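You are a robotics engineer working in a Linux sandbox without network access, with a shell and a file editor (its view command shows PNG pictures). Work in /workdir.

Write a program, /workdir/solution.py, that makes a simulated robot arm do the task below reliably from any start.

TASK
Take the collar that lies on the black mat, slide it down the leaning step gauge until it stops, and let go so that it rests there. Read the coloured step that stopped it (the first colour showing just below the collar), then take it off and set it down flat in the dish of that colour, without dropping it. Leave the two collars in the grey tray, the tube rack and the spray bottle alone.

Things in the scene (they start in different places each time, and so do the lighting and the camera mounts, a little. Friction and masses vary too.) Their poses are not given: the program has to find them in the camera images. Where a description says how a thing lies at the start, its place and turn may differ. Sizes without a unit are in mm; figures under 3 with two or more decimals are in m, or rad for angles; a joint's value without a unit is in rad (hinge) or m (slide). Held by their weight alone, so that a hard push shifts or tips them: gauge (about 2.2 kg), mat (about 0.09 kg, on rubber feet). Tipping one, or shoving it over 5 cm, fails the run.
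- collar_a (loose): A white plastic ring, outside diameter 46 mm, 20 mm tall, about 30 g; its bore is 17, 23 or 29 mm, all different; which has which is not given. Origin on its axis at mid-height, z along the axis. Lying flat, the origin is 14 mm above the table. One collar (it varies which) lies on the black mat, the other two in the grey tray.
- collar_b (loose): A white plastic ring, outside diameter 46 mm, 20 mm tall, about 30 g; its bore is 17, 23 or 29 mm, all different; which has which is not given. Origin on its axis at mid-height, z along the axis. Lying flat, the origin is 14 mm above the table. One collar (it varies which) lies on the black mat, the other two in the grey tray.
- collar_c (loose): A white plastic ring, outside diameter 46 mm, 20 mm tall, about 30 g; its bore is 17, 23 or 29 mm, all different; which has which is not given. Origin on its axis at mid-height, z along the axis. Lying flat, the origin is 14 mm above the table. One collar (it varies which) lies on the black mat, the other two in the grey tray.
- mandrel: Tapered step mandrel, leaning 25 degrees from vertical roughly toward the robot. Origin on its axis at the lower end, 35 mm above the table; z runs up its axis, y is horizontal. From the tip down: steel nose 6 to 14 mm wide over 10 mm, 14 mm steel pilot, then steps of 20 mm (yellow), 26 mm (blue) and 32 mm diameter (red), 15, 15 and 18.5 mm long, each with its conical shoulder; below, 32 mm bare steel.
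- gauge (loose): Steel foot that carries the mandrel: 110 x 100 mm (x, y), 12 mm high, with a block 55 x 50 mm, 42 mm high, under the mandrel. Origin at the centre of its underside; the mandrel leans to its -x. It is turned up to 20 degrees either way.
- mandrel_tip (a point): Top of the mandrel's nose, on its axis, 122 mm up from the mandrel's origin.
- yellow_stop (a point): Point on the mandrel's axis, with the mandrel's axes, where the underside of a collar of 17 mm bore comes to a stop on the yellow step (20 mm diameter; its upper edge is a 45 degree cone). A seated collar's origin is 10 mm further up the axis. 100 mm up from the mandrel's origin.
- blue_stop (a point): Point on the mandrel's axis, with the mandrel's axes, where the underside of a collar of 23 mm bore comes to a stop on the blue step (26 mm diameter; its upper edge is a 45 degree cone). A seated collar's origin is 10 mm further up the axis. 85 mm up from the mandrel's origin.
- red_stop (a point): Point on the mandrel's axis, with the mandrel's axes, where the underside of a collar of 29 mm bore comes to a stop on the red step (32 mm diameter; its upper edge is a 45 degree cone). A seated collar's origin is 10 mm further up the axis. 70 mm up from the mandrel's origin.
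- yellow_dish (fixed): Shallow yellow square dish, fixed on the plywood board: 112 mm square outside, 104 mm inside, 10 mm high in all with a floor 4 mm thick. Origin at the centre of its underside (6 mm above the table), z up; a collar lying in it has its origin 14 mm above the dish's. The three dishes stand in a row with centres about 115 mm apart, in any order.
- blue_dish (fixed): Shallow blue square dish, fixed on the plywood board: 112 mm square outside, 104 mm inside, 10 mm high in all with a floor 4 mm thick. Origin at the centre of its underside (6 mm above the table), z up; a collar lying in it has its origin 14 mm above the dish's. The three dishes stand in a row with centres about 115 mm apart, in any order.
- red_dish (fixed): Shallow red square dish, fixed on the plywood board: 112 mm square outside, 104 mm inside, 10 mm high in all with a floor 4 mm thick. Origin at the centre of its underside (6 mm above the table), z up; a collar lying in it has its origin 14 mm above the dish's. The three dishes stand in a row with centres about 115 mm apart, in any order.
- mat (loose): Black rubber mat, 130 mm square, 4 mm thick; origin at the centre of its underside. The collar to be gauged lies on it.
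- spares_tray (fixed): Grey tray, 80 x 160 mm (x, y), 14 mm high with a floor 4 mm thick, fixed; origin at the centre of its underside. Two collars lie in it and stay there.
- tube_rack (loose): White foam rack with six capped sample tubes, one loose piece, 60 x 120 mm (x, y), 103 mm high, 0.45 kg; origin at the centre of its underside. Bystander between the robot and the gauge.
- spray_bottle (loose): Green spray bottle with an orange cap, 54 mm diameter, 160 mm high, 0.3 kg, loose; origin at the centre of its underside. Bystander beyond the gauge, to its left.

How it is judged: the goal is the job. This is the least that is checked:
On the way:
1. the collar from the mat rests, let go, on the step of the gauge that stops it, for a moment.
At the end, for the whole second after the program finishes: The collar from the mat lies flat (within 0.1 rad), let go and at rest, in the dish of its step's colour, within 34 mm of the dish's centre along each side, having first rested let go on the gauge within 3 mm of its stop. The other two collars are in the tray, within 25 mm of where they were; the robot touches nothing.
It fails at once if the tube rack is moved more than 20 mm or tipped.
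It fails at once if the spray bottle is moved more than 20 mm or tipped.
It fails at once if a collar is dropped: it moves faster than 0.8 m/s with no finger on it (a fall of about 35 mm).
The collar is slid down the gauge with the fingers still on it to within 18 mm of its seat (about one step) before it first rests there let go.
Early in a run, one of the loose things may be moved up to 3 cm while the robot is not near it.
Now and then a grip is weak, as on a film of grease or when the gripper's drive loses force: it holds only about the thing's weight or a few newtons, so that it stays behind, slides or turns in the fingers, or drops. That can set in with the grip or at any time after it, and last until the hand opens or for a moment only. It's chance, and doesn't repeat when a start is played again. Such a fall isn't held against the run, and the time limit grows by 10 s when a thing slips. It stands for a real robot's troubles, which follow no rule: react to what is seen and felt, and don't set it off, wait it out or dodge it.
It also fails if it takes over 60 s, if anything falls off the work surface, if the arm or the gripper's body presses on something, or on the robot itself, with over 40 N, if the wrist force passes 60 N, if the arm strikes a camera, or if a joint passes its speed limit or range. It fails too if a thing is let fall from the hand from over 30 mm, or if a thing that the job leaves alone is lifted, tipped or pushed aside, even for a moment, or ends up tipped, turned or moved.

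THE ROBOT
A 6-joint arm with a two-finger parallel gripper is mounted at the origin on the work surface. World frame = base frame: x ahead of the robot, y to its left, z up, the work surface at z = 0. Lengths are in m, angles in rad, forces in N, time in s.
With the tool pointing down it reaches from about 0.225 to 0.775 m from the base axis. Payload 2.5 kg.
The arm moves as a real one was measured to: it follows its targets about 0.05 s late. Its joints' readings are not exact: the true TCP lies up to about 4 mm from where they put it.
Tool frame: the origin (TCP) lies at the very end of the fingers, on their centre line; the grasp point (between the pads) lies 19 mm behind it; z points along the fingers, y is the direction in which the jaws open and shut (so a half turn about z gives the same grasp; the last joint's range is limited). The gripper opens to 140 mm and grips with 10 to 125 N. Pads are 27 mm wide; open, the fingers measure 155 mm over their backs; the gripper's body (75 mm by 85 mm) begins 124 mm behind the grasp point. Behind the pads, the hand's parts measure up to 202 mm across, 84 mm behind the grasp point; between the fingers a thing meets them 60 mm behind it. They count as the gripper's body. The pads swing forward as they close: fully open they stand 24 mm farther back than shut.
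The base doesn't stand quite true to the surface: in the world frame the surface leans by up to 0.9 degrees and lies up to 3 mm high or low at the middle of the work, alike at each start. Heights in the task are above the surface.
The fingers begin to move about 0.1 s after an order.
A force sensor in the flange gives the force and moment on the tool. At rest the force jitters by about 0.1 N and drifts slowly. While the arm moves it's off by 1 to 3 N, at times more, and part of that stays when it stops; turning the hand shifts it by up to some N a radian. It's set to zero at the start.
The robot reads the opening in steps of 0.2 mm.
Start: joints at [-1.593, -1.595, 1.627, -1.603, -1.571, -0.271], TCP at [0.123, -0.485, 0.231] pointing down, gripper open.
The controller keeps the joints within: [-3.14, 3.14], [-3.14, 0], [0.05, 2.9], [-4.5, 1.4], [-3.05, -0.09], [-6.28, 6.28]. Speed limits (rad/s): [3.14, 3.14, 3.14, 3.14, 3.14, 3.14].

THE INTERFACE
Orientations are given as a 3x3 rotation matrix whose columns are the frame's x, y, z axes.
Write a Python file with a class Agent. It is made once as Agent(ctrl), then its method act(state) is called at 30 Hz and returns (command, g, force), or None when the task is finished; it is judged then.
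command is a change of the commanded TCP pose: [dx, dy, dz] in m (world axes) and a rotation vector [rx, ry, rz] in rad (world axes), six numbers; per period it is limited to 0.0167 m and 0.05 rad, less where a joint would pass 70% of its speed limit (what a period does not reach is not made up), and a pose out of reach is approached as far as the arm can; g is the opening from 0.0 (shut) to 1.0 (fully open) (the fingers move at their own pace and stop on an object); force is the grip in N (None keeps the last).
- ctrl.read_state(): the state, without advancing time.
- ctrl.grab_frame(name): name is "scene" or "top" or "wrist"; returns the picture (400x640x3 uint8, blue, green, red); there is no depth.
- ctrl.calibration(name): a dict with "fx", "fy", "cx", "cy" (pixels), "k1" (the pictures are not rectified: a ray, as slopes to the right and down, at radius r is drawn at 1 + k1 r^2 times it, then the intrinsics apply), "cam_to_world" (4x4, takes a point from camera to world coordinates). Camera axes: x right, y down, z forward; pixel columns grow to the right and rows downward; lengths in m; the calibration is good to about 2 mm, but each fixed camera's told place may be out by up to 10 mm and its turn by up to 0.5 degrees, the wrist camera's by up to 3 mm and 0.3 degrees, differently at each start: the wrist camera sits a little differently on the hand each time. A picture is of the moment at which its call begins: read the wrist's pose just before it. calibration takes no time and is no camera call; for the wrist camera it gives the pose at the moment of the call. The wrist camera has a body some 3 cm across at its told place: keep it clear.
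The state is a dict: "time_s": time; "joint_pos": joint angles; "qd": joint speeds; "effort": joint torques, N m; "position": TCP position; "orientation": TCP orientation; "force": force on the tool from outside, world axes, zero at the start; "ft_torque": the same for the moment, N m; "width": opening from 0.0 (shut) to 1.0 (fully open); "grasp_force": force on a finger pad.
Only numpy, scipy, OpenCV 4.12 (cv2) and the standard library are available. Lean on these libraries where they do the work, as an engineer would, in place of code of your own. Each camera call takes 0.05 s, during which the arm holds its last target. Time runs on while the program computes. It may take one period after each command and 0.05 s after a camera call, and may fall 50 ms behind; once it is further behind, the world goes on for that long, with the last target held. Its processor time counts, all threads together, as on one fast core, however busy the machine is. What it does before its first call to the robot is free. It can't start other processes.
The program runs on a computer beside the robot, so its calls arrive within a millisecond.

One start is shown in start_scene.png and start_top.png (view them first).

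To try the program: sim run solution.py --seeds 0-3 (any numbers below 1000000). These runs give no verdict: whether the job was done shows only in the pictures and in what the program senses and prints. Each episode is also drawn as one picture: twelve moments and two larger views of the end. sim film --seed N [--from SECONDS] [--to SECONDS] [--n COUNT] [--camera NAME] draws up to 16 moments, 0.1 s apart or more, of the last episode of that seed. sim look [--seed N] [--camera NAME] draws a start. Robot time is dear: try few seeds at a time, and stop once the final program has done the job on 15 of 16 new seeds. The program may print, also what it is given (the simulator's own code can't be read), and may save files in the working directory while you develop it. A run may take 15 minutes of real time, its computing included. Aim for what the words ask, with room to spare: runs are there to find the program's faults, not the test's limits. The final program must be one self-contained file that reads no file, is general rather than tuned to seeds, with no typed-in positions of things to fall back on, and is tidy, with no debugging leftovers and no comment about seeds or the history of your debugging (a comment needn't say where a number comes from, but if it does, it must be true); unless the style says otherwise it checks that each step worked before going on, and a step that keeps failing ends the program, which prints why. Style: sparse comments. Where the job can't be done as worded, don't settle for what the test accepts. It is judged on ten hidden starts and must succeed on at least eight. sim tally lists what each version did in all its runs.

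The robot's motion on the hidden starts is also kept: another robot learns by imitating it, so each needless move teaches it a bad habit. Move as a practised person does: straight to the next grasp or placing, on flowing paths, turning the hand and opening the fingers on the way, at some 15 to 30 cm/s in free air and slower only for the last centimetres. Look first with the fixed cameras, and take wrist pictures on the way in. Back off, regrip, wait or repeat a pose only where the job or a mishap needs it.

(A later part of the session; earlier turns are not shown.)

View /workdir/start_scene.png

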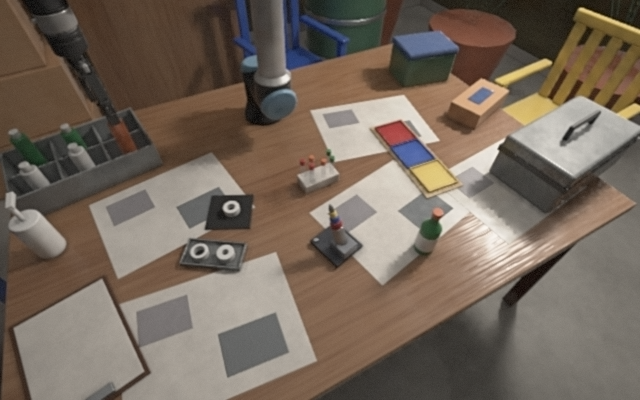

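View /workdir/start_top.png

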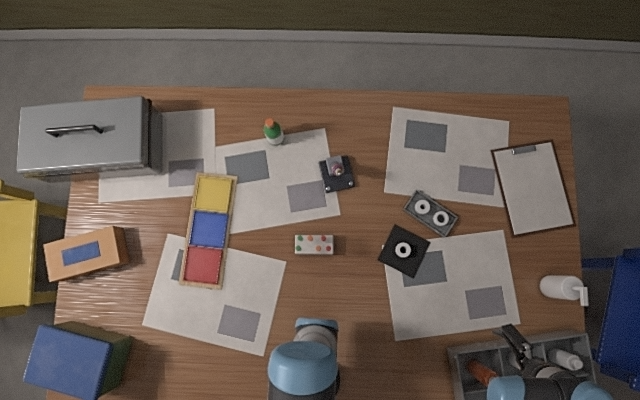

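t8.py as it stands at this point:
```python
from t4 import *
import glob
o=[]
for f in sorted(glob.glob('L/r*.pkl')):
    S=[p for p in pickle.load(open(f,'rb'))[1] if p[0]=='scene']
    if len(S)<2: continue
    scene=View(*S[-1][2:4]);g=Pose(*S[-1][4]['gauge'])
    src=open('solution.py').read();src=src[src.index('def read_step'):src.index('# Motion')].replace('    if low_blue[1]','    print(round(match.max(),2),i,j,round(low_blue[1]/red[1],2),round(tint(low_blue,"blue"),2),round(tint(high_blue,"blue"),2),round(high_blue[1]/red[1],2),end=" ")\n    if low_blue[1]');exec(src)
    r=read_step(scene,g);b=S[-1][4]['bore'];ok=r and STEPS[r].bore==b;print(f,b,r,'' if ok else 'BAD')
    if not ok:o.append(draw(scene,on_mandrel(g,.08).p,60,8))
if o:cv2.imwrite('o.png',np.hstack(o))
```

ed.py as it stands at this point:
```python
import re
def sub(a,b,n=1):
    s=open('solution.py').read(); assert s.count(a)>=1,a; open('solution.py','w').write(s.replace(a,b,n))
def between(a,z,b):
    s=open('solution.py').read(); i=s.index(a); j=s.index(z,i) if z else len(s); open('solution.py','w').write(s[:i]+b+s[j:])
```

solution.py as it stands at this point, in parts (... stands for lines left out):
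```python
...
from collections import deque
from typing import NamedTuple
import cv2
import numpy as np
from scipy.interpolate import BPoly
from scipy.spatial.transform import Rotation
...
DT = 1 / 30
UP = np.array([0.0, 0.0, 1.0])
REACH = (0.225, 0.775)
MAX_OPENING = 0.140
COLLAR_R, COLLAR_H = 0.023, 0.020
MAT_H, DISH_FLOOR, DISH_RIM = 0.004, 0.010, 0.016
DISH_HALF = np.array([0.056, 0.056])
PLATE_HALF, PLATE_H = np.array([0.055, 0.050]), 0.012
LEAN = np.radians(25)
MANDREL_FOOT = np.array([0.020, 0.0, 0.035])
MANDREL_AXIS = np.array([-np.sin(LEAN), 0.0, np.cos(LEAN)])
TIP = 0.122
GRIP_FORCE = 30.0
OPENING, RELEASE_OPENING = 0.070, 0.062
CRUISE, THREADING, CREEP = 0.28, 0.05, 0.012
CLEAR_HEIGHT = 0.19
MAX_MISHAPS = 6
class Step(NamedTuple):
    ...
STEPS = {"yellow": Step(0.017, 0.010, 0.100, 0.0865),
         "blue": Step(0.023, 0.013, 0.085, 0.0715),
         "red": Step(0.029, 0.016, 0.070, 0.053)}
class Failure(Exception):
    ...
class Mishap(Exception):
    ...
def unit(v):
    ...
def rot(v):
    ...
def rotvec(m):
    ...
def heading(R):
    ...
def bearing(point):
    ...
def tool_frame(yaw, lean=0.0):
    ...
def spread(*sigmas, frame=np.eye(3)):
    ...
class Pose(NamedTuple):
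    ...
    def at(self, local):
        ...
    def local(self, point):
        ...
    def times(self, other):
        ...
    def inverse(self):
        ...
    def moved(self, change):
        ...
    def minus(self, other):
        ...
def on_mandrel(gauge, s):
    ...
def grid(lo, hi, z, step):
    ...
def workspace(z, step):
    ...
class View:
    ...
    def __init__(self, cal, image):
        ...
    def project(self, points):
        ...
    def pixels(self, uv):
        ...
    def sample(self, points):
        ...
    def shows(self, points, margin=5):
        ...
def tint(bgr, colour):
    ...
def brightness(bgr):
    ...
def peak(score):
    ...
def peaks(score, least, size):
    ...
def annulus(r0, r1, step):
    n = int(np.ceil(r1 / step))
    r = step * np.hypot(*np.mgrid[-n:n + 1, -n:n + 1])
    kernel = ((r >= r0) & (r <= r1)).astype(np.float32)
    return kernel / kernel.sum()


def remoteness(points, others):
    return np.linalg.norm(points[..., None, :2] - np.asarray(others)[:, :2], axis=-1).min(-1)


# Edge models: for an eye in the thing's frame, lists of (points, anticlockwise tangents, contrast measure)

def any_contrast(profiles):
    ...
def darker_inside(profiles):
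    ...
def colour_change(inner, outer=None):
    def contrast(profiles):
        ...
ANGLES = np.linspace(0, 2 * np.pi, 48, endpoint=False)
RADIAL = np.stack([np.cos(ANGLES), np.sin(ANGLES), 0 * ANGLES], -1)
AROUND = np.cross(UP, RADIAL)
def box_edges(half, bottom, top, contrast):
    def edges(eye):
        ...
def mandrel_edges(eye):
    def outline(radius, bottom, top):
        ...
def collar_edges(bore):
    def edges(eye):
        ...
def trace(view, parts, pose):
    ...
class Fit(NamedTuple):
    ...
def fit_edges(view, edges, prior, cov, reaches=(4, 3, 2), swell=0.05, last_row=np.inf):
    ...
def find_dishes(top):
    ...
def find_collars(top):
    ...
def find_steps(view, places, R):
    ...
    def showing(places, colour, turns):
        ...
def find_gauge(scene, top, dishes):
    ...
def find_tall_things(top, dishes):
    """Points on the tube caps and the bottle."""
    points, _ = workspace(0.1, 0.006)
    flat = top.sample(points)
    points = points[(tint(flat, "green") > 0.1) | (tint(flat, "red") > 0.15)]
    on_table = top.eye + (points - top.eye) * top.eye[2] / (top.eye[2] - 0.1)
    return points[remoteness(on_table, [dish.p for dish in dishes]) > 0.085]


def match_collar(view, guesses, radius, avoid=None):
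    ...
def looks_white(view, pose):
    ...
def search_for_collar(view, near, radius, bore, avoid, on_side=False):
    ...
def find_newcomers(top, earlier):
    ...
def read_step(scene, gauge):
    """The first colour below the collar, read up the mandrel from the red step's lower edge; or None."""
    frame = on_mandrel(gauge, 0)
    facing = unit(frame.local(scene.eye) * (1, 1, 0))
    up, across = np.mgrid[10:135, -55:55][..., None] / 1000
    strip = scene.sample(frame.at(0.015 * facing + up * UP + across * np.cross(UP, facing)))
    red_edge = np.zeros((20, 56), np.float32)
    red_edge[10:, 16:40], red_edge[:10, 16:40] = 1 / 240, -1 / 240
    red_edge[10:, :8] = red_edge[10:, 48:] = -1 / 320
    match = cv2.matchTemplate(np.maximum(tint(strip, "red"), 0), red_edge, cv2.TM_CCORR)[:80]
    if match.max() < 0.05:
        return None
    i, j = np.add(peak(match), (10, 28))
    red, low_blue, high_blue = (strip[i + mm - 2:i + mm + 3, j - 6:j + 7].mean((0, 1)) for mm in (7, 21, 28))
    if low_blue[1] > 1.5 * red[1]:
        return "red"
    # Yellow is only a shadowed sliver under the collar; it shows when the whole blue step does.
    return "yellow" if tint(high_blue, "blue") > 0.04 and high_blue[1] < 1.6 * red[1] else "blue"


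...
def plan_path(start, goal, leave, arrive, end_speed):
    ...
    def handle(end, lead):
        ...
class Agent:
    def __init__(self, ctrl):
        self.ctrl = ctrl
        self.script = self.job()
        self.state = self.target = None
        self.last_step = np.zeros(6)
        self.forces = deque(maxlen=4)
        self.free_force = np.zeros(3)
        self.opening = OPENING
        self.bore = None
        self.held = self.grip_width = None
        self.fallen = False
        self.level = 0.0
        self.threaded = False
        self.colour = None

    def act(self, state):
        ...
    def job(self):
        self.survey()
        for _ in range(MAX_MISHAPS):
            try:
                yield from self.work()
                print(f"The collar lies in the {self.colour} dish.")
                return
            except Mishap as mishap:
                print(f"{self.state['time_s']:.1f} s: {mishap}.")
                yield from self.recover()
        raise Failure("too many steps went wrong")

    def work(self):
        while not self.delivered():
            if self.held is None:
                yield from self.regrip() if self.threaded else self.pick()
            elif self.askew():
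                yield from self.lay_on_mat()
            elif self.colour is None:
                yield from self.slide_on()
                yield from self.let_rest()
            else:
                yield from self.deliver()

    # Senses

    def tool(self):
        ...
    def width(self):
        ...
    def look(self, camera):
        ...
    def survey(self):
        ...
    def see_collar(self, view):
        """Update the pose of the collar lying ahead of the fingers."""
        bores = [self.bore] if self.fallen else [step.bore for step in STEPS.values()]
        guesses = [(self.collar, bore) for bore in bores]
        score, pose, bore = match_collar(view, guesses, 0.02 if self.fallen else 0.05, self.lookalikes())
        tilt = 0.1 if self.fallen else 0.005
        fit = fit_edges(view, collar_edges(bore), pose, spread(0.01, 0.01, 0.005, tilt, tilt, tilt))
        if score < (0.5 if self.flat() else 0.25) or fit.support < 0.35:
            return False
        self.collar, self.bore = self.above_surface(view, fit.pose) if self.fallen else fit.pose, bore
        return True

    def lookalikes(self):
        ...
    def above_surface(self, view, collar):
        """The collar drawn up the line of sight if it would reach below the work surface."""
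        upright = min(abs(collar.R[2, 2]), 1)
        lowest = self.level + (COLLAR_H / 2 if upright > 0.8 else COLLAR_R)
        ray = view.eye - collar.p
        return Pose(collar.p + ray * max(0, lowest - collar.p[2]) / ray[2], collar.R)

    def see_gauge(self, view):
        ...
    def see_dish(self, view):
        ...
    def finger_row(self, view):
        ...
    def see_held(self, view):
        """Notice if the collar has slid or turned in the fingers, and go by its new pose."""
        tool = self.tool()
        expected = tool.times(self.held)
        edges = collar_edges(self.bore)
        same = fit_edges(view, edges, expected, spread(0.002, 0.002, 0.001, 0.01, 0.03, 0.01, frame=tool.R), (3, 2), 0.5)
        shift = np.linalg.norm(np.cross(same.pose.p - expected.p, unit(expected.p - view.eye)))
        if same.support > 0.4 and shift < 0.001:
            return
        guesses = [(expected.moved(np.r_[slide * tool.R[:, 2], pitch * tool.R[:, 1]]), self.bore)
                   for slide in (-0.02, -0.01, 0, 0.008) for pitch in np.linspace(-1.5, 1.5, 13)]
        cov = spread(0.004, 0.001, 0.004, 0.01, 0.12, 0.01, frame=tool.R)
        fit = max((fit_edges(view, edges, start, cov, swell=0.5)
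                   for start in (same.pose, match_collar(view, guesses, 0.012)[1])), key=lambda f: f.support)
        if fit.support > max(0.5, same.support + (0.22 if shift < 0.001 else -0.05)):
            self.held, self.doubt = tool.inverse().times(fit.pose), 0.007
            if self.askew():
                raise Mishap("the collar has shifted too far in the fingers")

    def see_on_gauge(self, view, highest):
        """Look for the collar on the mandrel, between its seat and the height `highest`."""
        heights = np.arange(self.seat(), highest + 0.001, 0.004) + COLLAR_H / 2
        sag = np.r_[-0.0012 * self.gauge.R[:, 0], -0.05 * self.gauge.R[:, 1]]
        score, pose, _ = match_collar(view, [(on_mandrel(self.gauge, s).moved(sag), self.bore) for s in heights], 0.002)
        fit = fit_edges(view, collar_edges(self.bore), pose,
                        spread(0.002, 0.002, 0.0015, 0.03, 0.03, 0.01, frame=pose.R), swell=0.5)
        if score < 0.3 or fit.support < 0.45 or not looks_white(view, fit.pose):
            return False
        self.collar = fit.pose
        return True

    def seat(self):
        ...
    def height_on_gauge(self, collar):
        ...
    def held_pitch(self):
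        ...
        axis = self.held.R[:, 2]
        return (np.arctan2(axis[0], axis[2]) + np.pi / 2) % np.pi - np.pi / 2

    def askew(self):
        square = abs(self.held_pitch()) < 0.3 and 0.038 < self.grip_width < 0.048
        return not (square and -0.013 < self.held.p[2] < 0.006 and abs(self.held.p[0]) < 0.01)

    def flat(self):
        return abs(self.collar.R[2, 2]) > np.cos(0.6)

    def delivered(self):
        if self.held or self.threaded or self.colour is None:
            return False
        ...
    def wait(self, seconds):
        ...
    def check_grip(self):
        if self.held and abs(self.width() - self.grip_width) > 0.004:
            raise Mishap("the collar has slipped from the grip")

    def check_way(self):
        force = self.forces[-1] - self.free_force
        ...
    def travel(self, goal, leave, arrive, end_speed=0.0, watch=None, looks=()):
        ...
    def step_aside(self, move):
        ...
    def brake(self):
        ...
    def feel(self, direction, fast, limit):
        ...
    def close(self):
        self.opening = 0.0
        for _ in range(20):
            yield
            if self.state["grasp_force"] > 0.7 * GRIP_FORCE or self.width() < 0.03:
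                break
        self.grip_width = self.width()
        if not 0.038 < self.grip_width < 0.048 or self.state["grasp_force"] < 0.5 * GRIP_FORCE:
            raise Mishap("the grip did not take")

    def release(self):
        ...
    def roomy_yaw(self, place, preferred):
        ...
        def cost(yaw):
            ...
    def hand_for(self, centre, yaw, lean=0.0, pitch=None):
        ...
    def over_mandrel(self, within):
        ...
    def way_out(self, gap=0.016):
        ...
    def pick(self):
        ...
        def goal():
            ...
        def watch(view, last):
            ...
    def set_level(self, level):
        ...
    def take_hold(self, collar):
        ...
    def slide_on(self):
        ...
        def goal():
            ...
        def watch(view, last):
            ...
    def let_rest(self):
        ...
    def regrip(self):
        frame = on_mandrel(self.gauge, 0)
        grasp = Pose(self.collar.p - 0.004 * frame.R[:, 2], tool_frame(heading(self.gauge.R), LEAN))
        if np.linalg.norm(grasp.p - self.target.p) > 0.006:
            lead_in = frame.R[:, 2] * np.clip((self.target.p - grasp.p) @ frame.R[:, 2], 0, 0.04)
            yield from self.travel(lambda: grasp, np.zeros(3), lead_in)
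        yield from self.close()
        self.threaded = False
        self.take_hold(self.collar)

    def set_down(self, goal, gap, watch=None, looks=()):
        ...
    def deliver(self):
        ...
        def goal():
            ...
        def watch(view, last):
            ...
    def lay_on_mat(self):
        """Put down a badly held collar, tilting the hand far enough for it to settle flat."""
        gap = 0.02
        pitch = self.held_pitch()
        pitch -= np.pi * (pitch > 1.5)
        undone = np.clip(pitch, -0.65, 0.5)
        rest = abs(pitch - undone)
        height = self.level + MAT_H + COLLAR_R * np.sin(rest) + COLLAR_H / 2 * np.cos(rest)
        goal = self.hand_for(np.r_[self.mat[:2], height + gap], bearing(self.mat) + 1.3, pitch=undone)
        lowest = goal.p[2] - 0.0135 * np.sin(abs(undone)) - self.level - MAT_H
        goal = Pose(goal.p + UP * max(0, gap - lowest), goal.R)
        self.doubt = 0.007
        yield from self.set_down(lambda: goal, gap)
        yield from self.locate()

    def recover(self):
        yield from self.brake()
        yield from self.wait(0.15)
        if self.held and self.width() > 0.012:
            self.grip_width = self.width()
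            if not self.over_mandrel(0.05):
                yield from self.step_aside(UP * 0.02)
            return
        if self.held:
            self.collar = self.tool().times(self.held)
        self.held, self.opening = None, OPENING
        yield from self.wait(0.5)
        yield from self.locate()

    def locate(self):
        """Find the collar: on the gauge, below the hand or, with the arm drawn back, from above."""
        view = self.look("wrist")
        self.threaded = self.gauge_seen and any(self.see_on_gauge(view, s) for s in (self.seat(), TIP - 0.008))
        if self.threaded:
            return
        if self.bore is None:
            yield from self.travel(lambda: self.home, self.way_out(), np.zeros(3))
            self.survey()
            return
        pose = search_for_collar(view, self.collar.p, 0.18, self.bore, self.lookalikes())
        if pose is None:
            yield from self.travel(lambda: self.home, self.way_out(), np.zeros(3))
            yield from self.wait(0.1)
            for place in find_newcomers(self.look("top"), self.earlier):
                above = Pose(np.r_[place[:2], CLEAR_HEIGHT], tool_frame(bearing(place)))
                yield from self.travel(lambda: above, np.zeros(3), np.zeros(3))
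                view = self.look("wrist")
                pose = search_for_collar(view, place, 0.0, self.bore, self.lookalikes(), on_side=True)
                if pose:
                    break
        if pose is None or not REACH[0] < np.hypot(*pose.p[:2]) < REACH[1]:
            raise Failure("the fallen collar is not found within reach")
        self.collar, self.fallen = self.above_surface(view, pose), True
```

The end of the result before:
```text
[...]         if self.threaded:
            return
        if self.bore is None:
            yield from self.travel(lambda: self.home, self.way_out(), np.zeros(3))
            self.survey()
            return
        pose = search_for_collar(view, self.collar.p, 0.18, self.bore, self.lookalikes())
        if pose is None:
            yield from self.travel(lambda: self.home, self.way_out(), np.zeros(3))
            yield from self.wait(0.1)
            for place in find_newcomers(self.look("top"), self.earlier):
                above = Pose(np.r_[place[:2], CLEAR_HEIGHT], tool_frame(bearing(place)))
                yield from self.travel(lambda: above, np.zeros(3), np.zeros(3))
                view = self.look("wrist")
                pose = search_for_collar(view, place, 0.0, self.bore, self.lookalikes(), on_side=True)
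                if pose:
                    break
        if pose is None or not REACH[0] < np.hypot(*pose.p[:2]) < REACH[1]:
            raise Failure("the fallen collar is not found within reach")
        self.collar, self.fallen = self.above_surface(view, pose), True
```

```bash
cd /workdir; python3 t8.py | grep -E "BAD|15746914"; python3 - <<'E'
import pickle,numpy as np
np.set_printoptions(precision=1,suppress=True,linewidth=190)
for f,a,b in (('L/r15179792.pkl',7.4,8.0),('L/r15746914.pkl',6.95,7.6)):
  log=pickle.load(open(f,'rb'))[0];print(f)
  for i,(st,p,R,g) in enumerate(log):
    if a<st['time_s']<b: print('%.2f'%st['time_s'],p*1e3,st['force']@R,'%.1f %.1f'%(st['width']*140,st['grasp_force']))
E
```

View /workdir/o.png

```text
0.13 61 63 0.98 0.04 -0.02 1.02 L/r15746914.pkl 0.017 blue BAD
L/r15179792.pkl
7.42 [641.  -10.2 129.2] [-1.1  1.6 -0.4] 61.9 0.0
7.45 [641.  -10.2 129.2] [-1.1  1.4 -0.3] 56.1 0.0
7.48 [641.  -10.2 129.2] [-0.8  1.6  0. ] 47.9 0.0
7.52 [640.6 -10.1 130.1] [-1.8  0.8 -2.8] 43.1 32.0
7.60 [640.2 -10.1 131. ] [-1.1  1.2 -0.1] 43.1 31.9
7.63 [639.5 -10.  132.4] [-0.6  1.2  0.3] 43.1 31.8
7.67 [638.4  -9.9 134.8] [-0.2  1.8  1. ] 43.1 31.8
7.70 [637.   -9.7 137.9] [-1.7  2.3  2.1] 43.1 30.8
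7.73 [635.2  -9.5 141.8] [-2.2  2.6  2.1] 43.1 30.8
7.77 [633.1  -9.3 146.3] [-1.5  1.2  1.9] 44.1 13.3
7.80 [630.8  -9.1 151.3] [-1.9  2.   3.2] 44.6 4.3
7.83 [628.6  -8.8 156. ] [-1.   2.1  3.2] 44.6 1.4
7.87 [626.4  -8.2 160.2] [-0.2  2.3  2.9] 44.6 1.0
7.90 [623.7  -6.  163.6] [-0.3  2.6  1.2] 43.9 0.0
7.93 [621.9  -4.6 165.8] [-0.1  2.3 -0.7] 37.9 0.0
7.97 [620.8  -3.7 167.2] [-0.8  1.3 -1. ] 25.3 0.0
L/r15746914.pkl
6.97 [532.9  81.3 132. ] [-1.  -1.1 -1. ] 64.0 0.0
7.00 [532.9  81.3 132. ] [-1.1 -1.6 -1.4] 56.1 0.0
7.03 [532.9  81.3 132. ] [-1.4 -1.4 -1.2] 47.6 0.0
7.07 [532.8  81.3 132.4] [-1.8 -0.1 -4.9] 42.9 32.4
7.15 [532.3  81.5 133.3] [-1.2 -0.5 -3.1] 42.9 32.3
7.18 [531.6  81.7 135. ] [-1.  -1.3 -1.1] 42.9 32.1
7.22 [530.6  82.1 137.3] [-0.6 -1.  -0.7] 42.9 32.1
7.25 [529.3  82.6 140.3] [-1.  -1.7  0.1] 42.9 32.1
7.28 [527.6  83.1 144. ] [-1.  -2.3 -0. ] 42.9 32.1
7.32 [525.7  83.8 148.3] [-1.9 -1.7  0.6] 44.1 13.4
7.35 [523.5  84.5 153.3] [-2.6 -2.7 -0.3] 44.6 4.3
7.38 [521.1  85.4 158.9] [-2.2 -1.5 -0.5] 44.6 2.3
7.42 [518.4  86.3 165. ] [-1.6 -1.5  1.6] 44.6 1.6
7.45 [515.8  87.2 170.8] [-1.4 -2.   1.5] 43.8 0.0
7.48 [514.2  87.8 174.6] [-1.9 -1.2  0.4] 35.6 0.0
7.52 [513.1  88.2 177. ] [-2.1 -2.  -3.4] 22.3 0.0
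7.55 [512.4  88.4 178.6] [-1.8 -1.3 -3.5] 8.6 0.0
7.58 [511.9  88.6 179.6] [-2.1 -0.4 -3.2] 0.9 0.0
```

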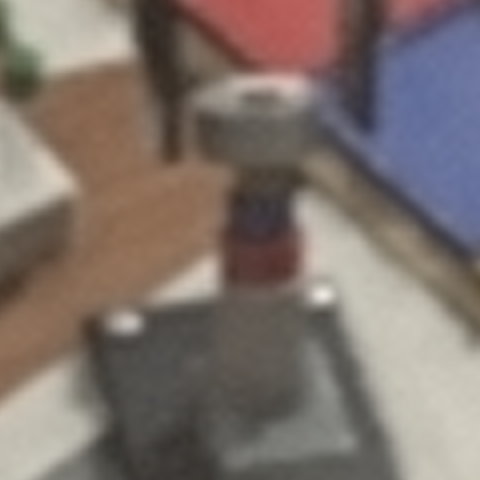

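```bash
cd /workdir; cat > e8.py <<'E'
from ed import *
sub('''    if low_blue[1] > 1.5 * red[1]:
        return "red"
    # Yellow is only a shadowed sliver under the collar; it shows when the whole blue step does.
    return "yellow" if tint(high_blue, "blue") > 0.04 and high_blue[1] < 1.6 * red[1] else "blue"''','''    collar_from = 1.5 * red[1]
    if low_blue[1] > collar_from:
        return "red"
    # Yellow is only a shadowed sliver under the collar; it shows when the whole blue step does.
    return "blue" if high_blue[1] > collar_from else "yellow"''')
between("        for _ in range(MAX_MISHAPS):","    def work",'''        for mishaps in range(MAX_MISHAPS):
            try:
                if mishaps:
                    yield from self.recover()
                yield from self.work()
                print(f"The collar lies in the {self.colour} dish.")
                return
            except Mishap as mishap:
                print(f"{self.state['time_s']:.1f} s: {mishap}.")
        raise Failure("too many steps went wrong")

''')
sub('''                yield from self.deliver()
''','''                yield from self.deliver()
        if self.way_out().any():
            yield from self.step_aside(self.way_out())
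''')
sub('''            raise Mishap("the collar has slipped from the grip")
''','''            raise Mishap("the collar has slipped from the grip")
        if self.held and self.weak() and self.last_step[2] > 0.001 and self.way_back() is not None:
            raise Mishap("the grip has gone weak")
''')
sub('''    def flat(self):''','''    def weak(self):
        return self.state["grasp_force"] < 0.5 * GRIP_FORCE

    def flat(self):''')
sub(''' or self.state["grasp_force"] < 0.5 * GRIP_FORCE:
            raise''',''' or self.weak():
            raise''')
sub('''        return not (square and -0.013 < self.held.p[2] < 0.006 and abs(self.held.p[0]) < 0.01)''','''        farthest = 0.012 if self.colour else 0.006
        return not (square and -0.013 < self.held.p[2] < farthest and abs(self.held.p[0]) < 0.01)''')
sub('''    # Steps
''','''    def way_back(self):
        """The straight move that returns the held collar to its support while it is still close, or None."""
        collar = self.target.times(self.held)
        height = self.height_on_gauge(collar)
        if self.over_mandrel(0.01) and height < TIP - 0.002:
            return on_mandrel(self.gauge, 0).R[:, 2] * min(self.seat() - height, -0.001)
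        lift = collar.p - self.collar.p
        if self.collar.p[2] < 0.05 and np.hypot(*lift[:2]) < 0.015 and lift[2] < 0.08:
            return -UP * max(lift[2], 0.001)
        return None

    # Steps
''')
between("    def recover(","    def locate(",'''    def recover(self):
        yield from self.brake()
        yield from self.wait(0.2)
        if self.held and self.width() > 0.012:
            self.grip_width = self.width()
            back = self.way_back()
            if back is None or not (self.weak() or self.askew()):
                return
            distance = np.linalg.norm(back)
            yield from self.feel(unit(back), distance - 0.005, distance + 0.002)
        if self.held:
            self.collar = self.tool().times(self.held)
        self.held, self.opening = None, OPENING
        yield from self.wait(0.4)
        yield from self.locate()

''')
sub('''        goal = self.hand_for(np.r_[self.mat[:2], height + gap], bearing(self.mat) + 1.3, pitch=undone)
''','''        # A wrist that leans sideways stays clear of the table and of the arm's base.
        yaw = bearing(self.mat) + (1.3 if abs(undone) > 0.3 else 0)
        goal = self.hand_for(np.r_[self.mat[:2], height + gap], yaw, pitch=undone)
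''')
sub('''        same = fit_edges(view, edges, expected, spread(0.002, 0.002, 0.001, 0.01, 0.03, 0.01, frame=tool.R), (3, 2), 0.5)
''','''        cov = spread(0.002, 0.002, 0.001, 0.01, 0.03, 0.01, frame=tool.R)
        same = fit_edges(view, edges, expected, cov, (3, 2), 0.5)
''')
sub('''        score, pose, _ = match_collar(view, [(on_mandrel(self.gauge, s).moved(sag), self.bore) for s in heights], 0.002)
''','''        guesses = [(on_mandrel(self.gauge, s).moved(sag), self.bore) for s in heights]
        score, pose, _ = match_collar(view, guesses, 0.002)
''')
sub("grasp.p - self.target.p) > 0.006","grasp.p - self.target.p) > 0.005")
sub('''        self.bore = None
        self.held = self.grip_width = None
        self.fallen = False
        self.level = 0.0
        self.threaded = False
        self.colour = None
''','''        self.bore = self.colour = None
        self.held = None  # the collar's pose in the tool frame, while gripped
        self.grip_width = None
        self.doubt = None  # how far the held collar may be out along the fingers
        self.threaded = False  # let go on the mandrel
        self.fallen = False  # no longer where it started, so its height and tilt are open
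        self.level = 0.0
''')
sub('''        upright = min(abs(collar.R[2, 2]), 1)
        lowest = self.level + (COLLAR_H / 2 if upright > 0.8 else COLLAR_R)''','''        lowest = self.level + (COLLAR_H / 2 if abs(collar.R[2, 2]) > 0.8 else COLLAR_R)''')
sub("    return points[remoteness(on_table","    return points[remoteness(on_table")
sub("def remoteness(","\ndef remoteness(")
s=open('solution.py').read().replace("\n\n\n\ndef","\n\n\ndef").replace("self.fallen","self.strayed");open('solution.py','w').write(s)
E
python3 e8.py; python3 t8.py | grep -c BAD; awk 'length>120' solution.py; python3 -m pyflakes solution.py 2>&1 | head; python3 mk.py; sim run dev.py --seeds 17-17 | grep -vE " (held|dish|gauge) .*\]$"; sim run dev.py --seeds 30-39 > out.txt;  grep -vE "^ *[0-9.]+ (held|dish|collar True|gauge|hold) |printed|drawn|pkl" out.txt
```

```text
0
seed 17: ran (13.05 s)
  peaks (forces smoothed over 0.04 s; joint_speed as a share of its limit): {'wrist_N': 6.7, 'joint_speed': 0.2}
  printed:
    The step showing below the collar is yellow.
    The collar lies in the yellow dish.
    L/r15869646.pkl cpu [ 23.7  24.1  28.3 102.1]
    1.43 collar True [ 448.5 -288.7   12.4] 0.017 ['m0.94', 0.85]
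    1.78 collar True [ 448.5 -287.3   11.2] 0.017 ['m0.95', 0.85]
    2.13 collar True [ 448.2 -286.7   11.2] 0.017 ['m0.93', 0.93]
    2.80 hold [-0.2 -0.7 -3.6] -0.1 [0.84]
    6.48 FEEL True crept 2.8 side [-0. -0. -0.] peak [1.7 1.3 8.2] t 1.1 []
    7.18 ongauge True 0.4 [ -1.3   0.2 110.4] ['m0.59', 0.75]
    7.58 hold [-1.6 -0.6 -3.6] 2.9 [0.67]
    10.87 FEEL True crept 3.1 side [-0.  0.  0.] peak [0.8 1.5 4. ] t 0.8 []
    11.70 collar True [429.  333.   17.5] 0.017 ['m0.79', 0.78]
seed 17 drawn, picture: /workdir/pics/film_47_17.png
1 run
seed 30: ran (12.98 s)
  peaks (forces smoothed over 0.04 s; joint_speed as a share of its limit): {'wrist_N': 8.95, 'joint_speed': 0.21}
    The step showing below the collar is blue.
    The collar lies in the blue dish.
    6.48 FEEL True crept 3.0 side [-0.3  0.2  0. ] peak [2.5 1.7 6.6] t 1.6 []
    7.18 ongauge True 0.8 [-2.8  0.1 95.8] ['m0.55', 0.67]
    10.80 FEEL True crept 1.5 side [-0.1  0.   0. ] peak [ 2.8  1.1 12. ] t 0.6 []
seed 31: ran (14.02 s)
  peaks (forces smoothed over 0.04 s; joint_speed as a share of its limit): {'wrist_N': 8.05, 'joint_speed': 0.22}
    The step showing below the collar is red.
    8.4 s: the grip has gone weak.
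    The collar lies in the red dish.
    7.05 FEEL True crept 2.7 side [-0.  -0.1  0. ] peak [1.7 2.7 8.5] t 1.8 []
    7.75 ongauge True 0.2 [-1.1  0.2 80.2] ['m0.54', 0.68]
    11.83 FEEL True crept -0.5 side [-0.1 -0.   0. ] peak [ 2.7  0.8 10.3] t 0.5 []
seed 32: ran (13.12 s)
  peaks (forces smoothed over 0.04 s; joint_speed as a share of its limit): {'wrist_N': 10.22, 'joint_speed': 0.22}
    The step showing below the collar is yellow.
    The collar lies in the yellow dish.
    6.65 FEEL True crept 0.4 side [-0.  0. -0.] peak [1.3 1.8 6. ] t 1.0 []
    7.35 ongauge True 0.8 [ -1.5  -0.2 110.8] ['m0.60', 0.69]
    10.93 FEEL True crept 0.9 side [-0.1  0.1  0. ] peak [ 2.7  1.9 12.9] t 0.6 []
seed 33: ran (12.85 s)
  peaks (forces smoothed over 0.04 s; joint_speed as a share of its limit): {'wrist_N': 6.12, 'joint_speed': 0.38}
    The step showing below the collar is blue.
    The collar lies in the blue dish.
    6.42 FEEL True crept 0.8 side [-0.   0.1  0. ] peak [2.1 2.7 5.4] t 1.3 []
    7.12 ongauge True 1.1 [-1.1  0.2 96.1] ['m0.59', 0.72]
    10.67 FEEL True crept 6.3 side [-0.  0.  0.] peak [1.2 1.  7.5] t 1.0 []
seed 34: ran (12.15 s)
  peaks (forces smoothed over 0.04 s; joint_speed as a share of its limit): {'wrist_N': 11.77, 'joint_speed': 0.3}
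    The step showing below the collar is yellow.
    The collar lies in the yellow dish.
    6.15 FEEL True crept 3.3 side [ 0.  -0.1  0. ] peak [1.1 2.2 6.8] t 1.2 []
    6.85 ongauge True -0.0 [ -0.7  -0.2 110. ] ['m0.69', 0.79]
    9.97 FEEL True crept 2.8 side [-0.   0.1  0. ] peak [ 2.6  1.2 15.8] t 0.8 []
seed 35: ran (12.92 s)
  peaks (forces smoothed over 0.04 s; joint_speed as a share of its limit): {'wrist_N': 8.2, 'joint_speed': 0.22}
    The step showing below the collar is yellow.
    The collar lies in the yellow dish.
    6.62 FEEL True crept 3.4 side [-0. -0. -0.] peak [ 1.9  1.2 10.7] t 1.2 []
    7.32 ongauge True -0.3 [ -1.4   0.1 109.7] ['m0.65', 0.69]
    10.73 FEEL True crept 3.1 side [-0.  0.  0.] peak [1.7 1.5 7.2] t 0.8 []
seed 36: ran (13.12 s)
  peaks (forces smoothed over 0.04 s; joint_speed as a share of its limit): {'wrist_N': 11.59, 'joint_speed': 0.24}
    The step showing below the collar is red.
    The collar lies in the red dish.
    6.48 FEEL True crept 2.9 side [-0.1 -0.1  0. ] peak [ 3.1  1.9 12.5] t 1.8 []
    7.18 ongauge True 0.1 [-1.9  0.  80.1] ['m0.53', 0.67]
    10.93 FEEL True crept 3.7 side [-0.1  0.   0. ] peak [ 3.3  1.7 15.8] t 0.8 []
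seed 37: ran (12.97 s)
  peaks (forces smoothed over 0.04 s; joint_speed as a share of its limit): {'wrist_N': 6.9, 'joint_speed': 0.38}
    The step's colour is unclear; the collar rests at the height of the blue step.
    The collar lies in the blue dish.
    6.92 FEEL True crept 1.4 side [-0. -0. -0.] peak [2.  2.1 8. ] t 1.3 []
    7.62 ongauge True 3.8 [-0.6 -0.1 98.8] ['m0.62', 0.78]
    10.78 FEEL True crept 2.3 side [-0. -0.  0.] peak [2.  0.9 9.2] t 0.7 []
seed 38: ran (13.22 s)
  peaks (forces smoothed over 0.04 s; joint_speed as a share of its limit): {'wrist_N': 7.04, 'joint_speed': 0.26}
    The step showing below the collar is red.
    The collar lies in the red dish.
    6.82 FEEL True crept 3.7 side [-0.1 -0.1  0. ] peak [1.7 1.8 6.2] t 1.9 []
    7.52 ongauge True 0.4 [-1.7 -0.1 80.4] ['m0.56', 0.68]
    11.03 FEEL True crept 3.4 side [ 0. -0. -0.] peak [1.3 1.4 9.5] t 0.8 []
seed 39: ran (13.65 s)
  peaks (forces smoothed over 0.04 s; joint_speed as a share of its limit): {'wrist_N': 8.37, 'joint_speed': 0.3}
    The step showing below the collar is red.
    The collar lies in the red dish.
    7.32 FEEL True crept 4.1 side [-0.1 -0.  -0. ] peak [ 3.5  2.1 10.1] t 1.9 []
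    8.02 ongauge True -0.1 [-1.5  0.3 79.9] ['m0.62', 0.7]
    11.47 FEEL True crept 5.0 side [-0.  0.  0.] peak [ 1.7  1.4 10.3] t 1.0 []
10 run
```

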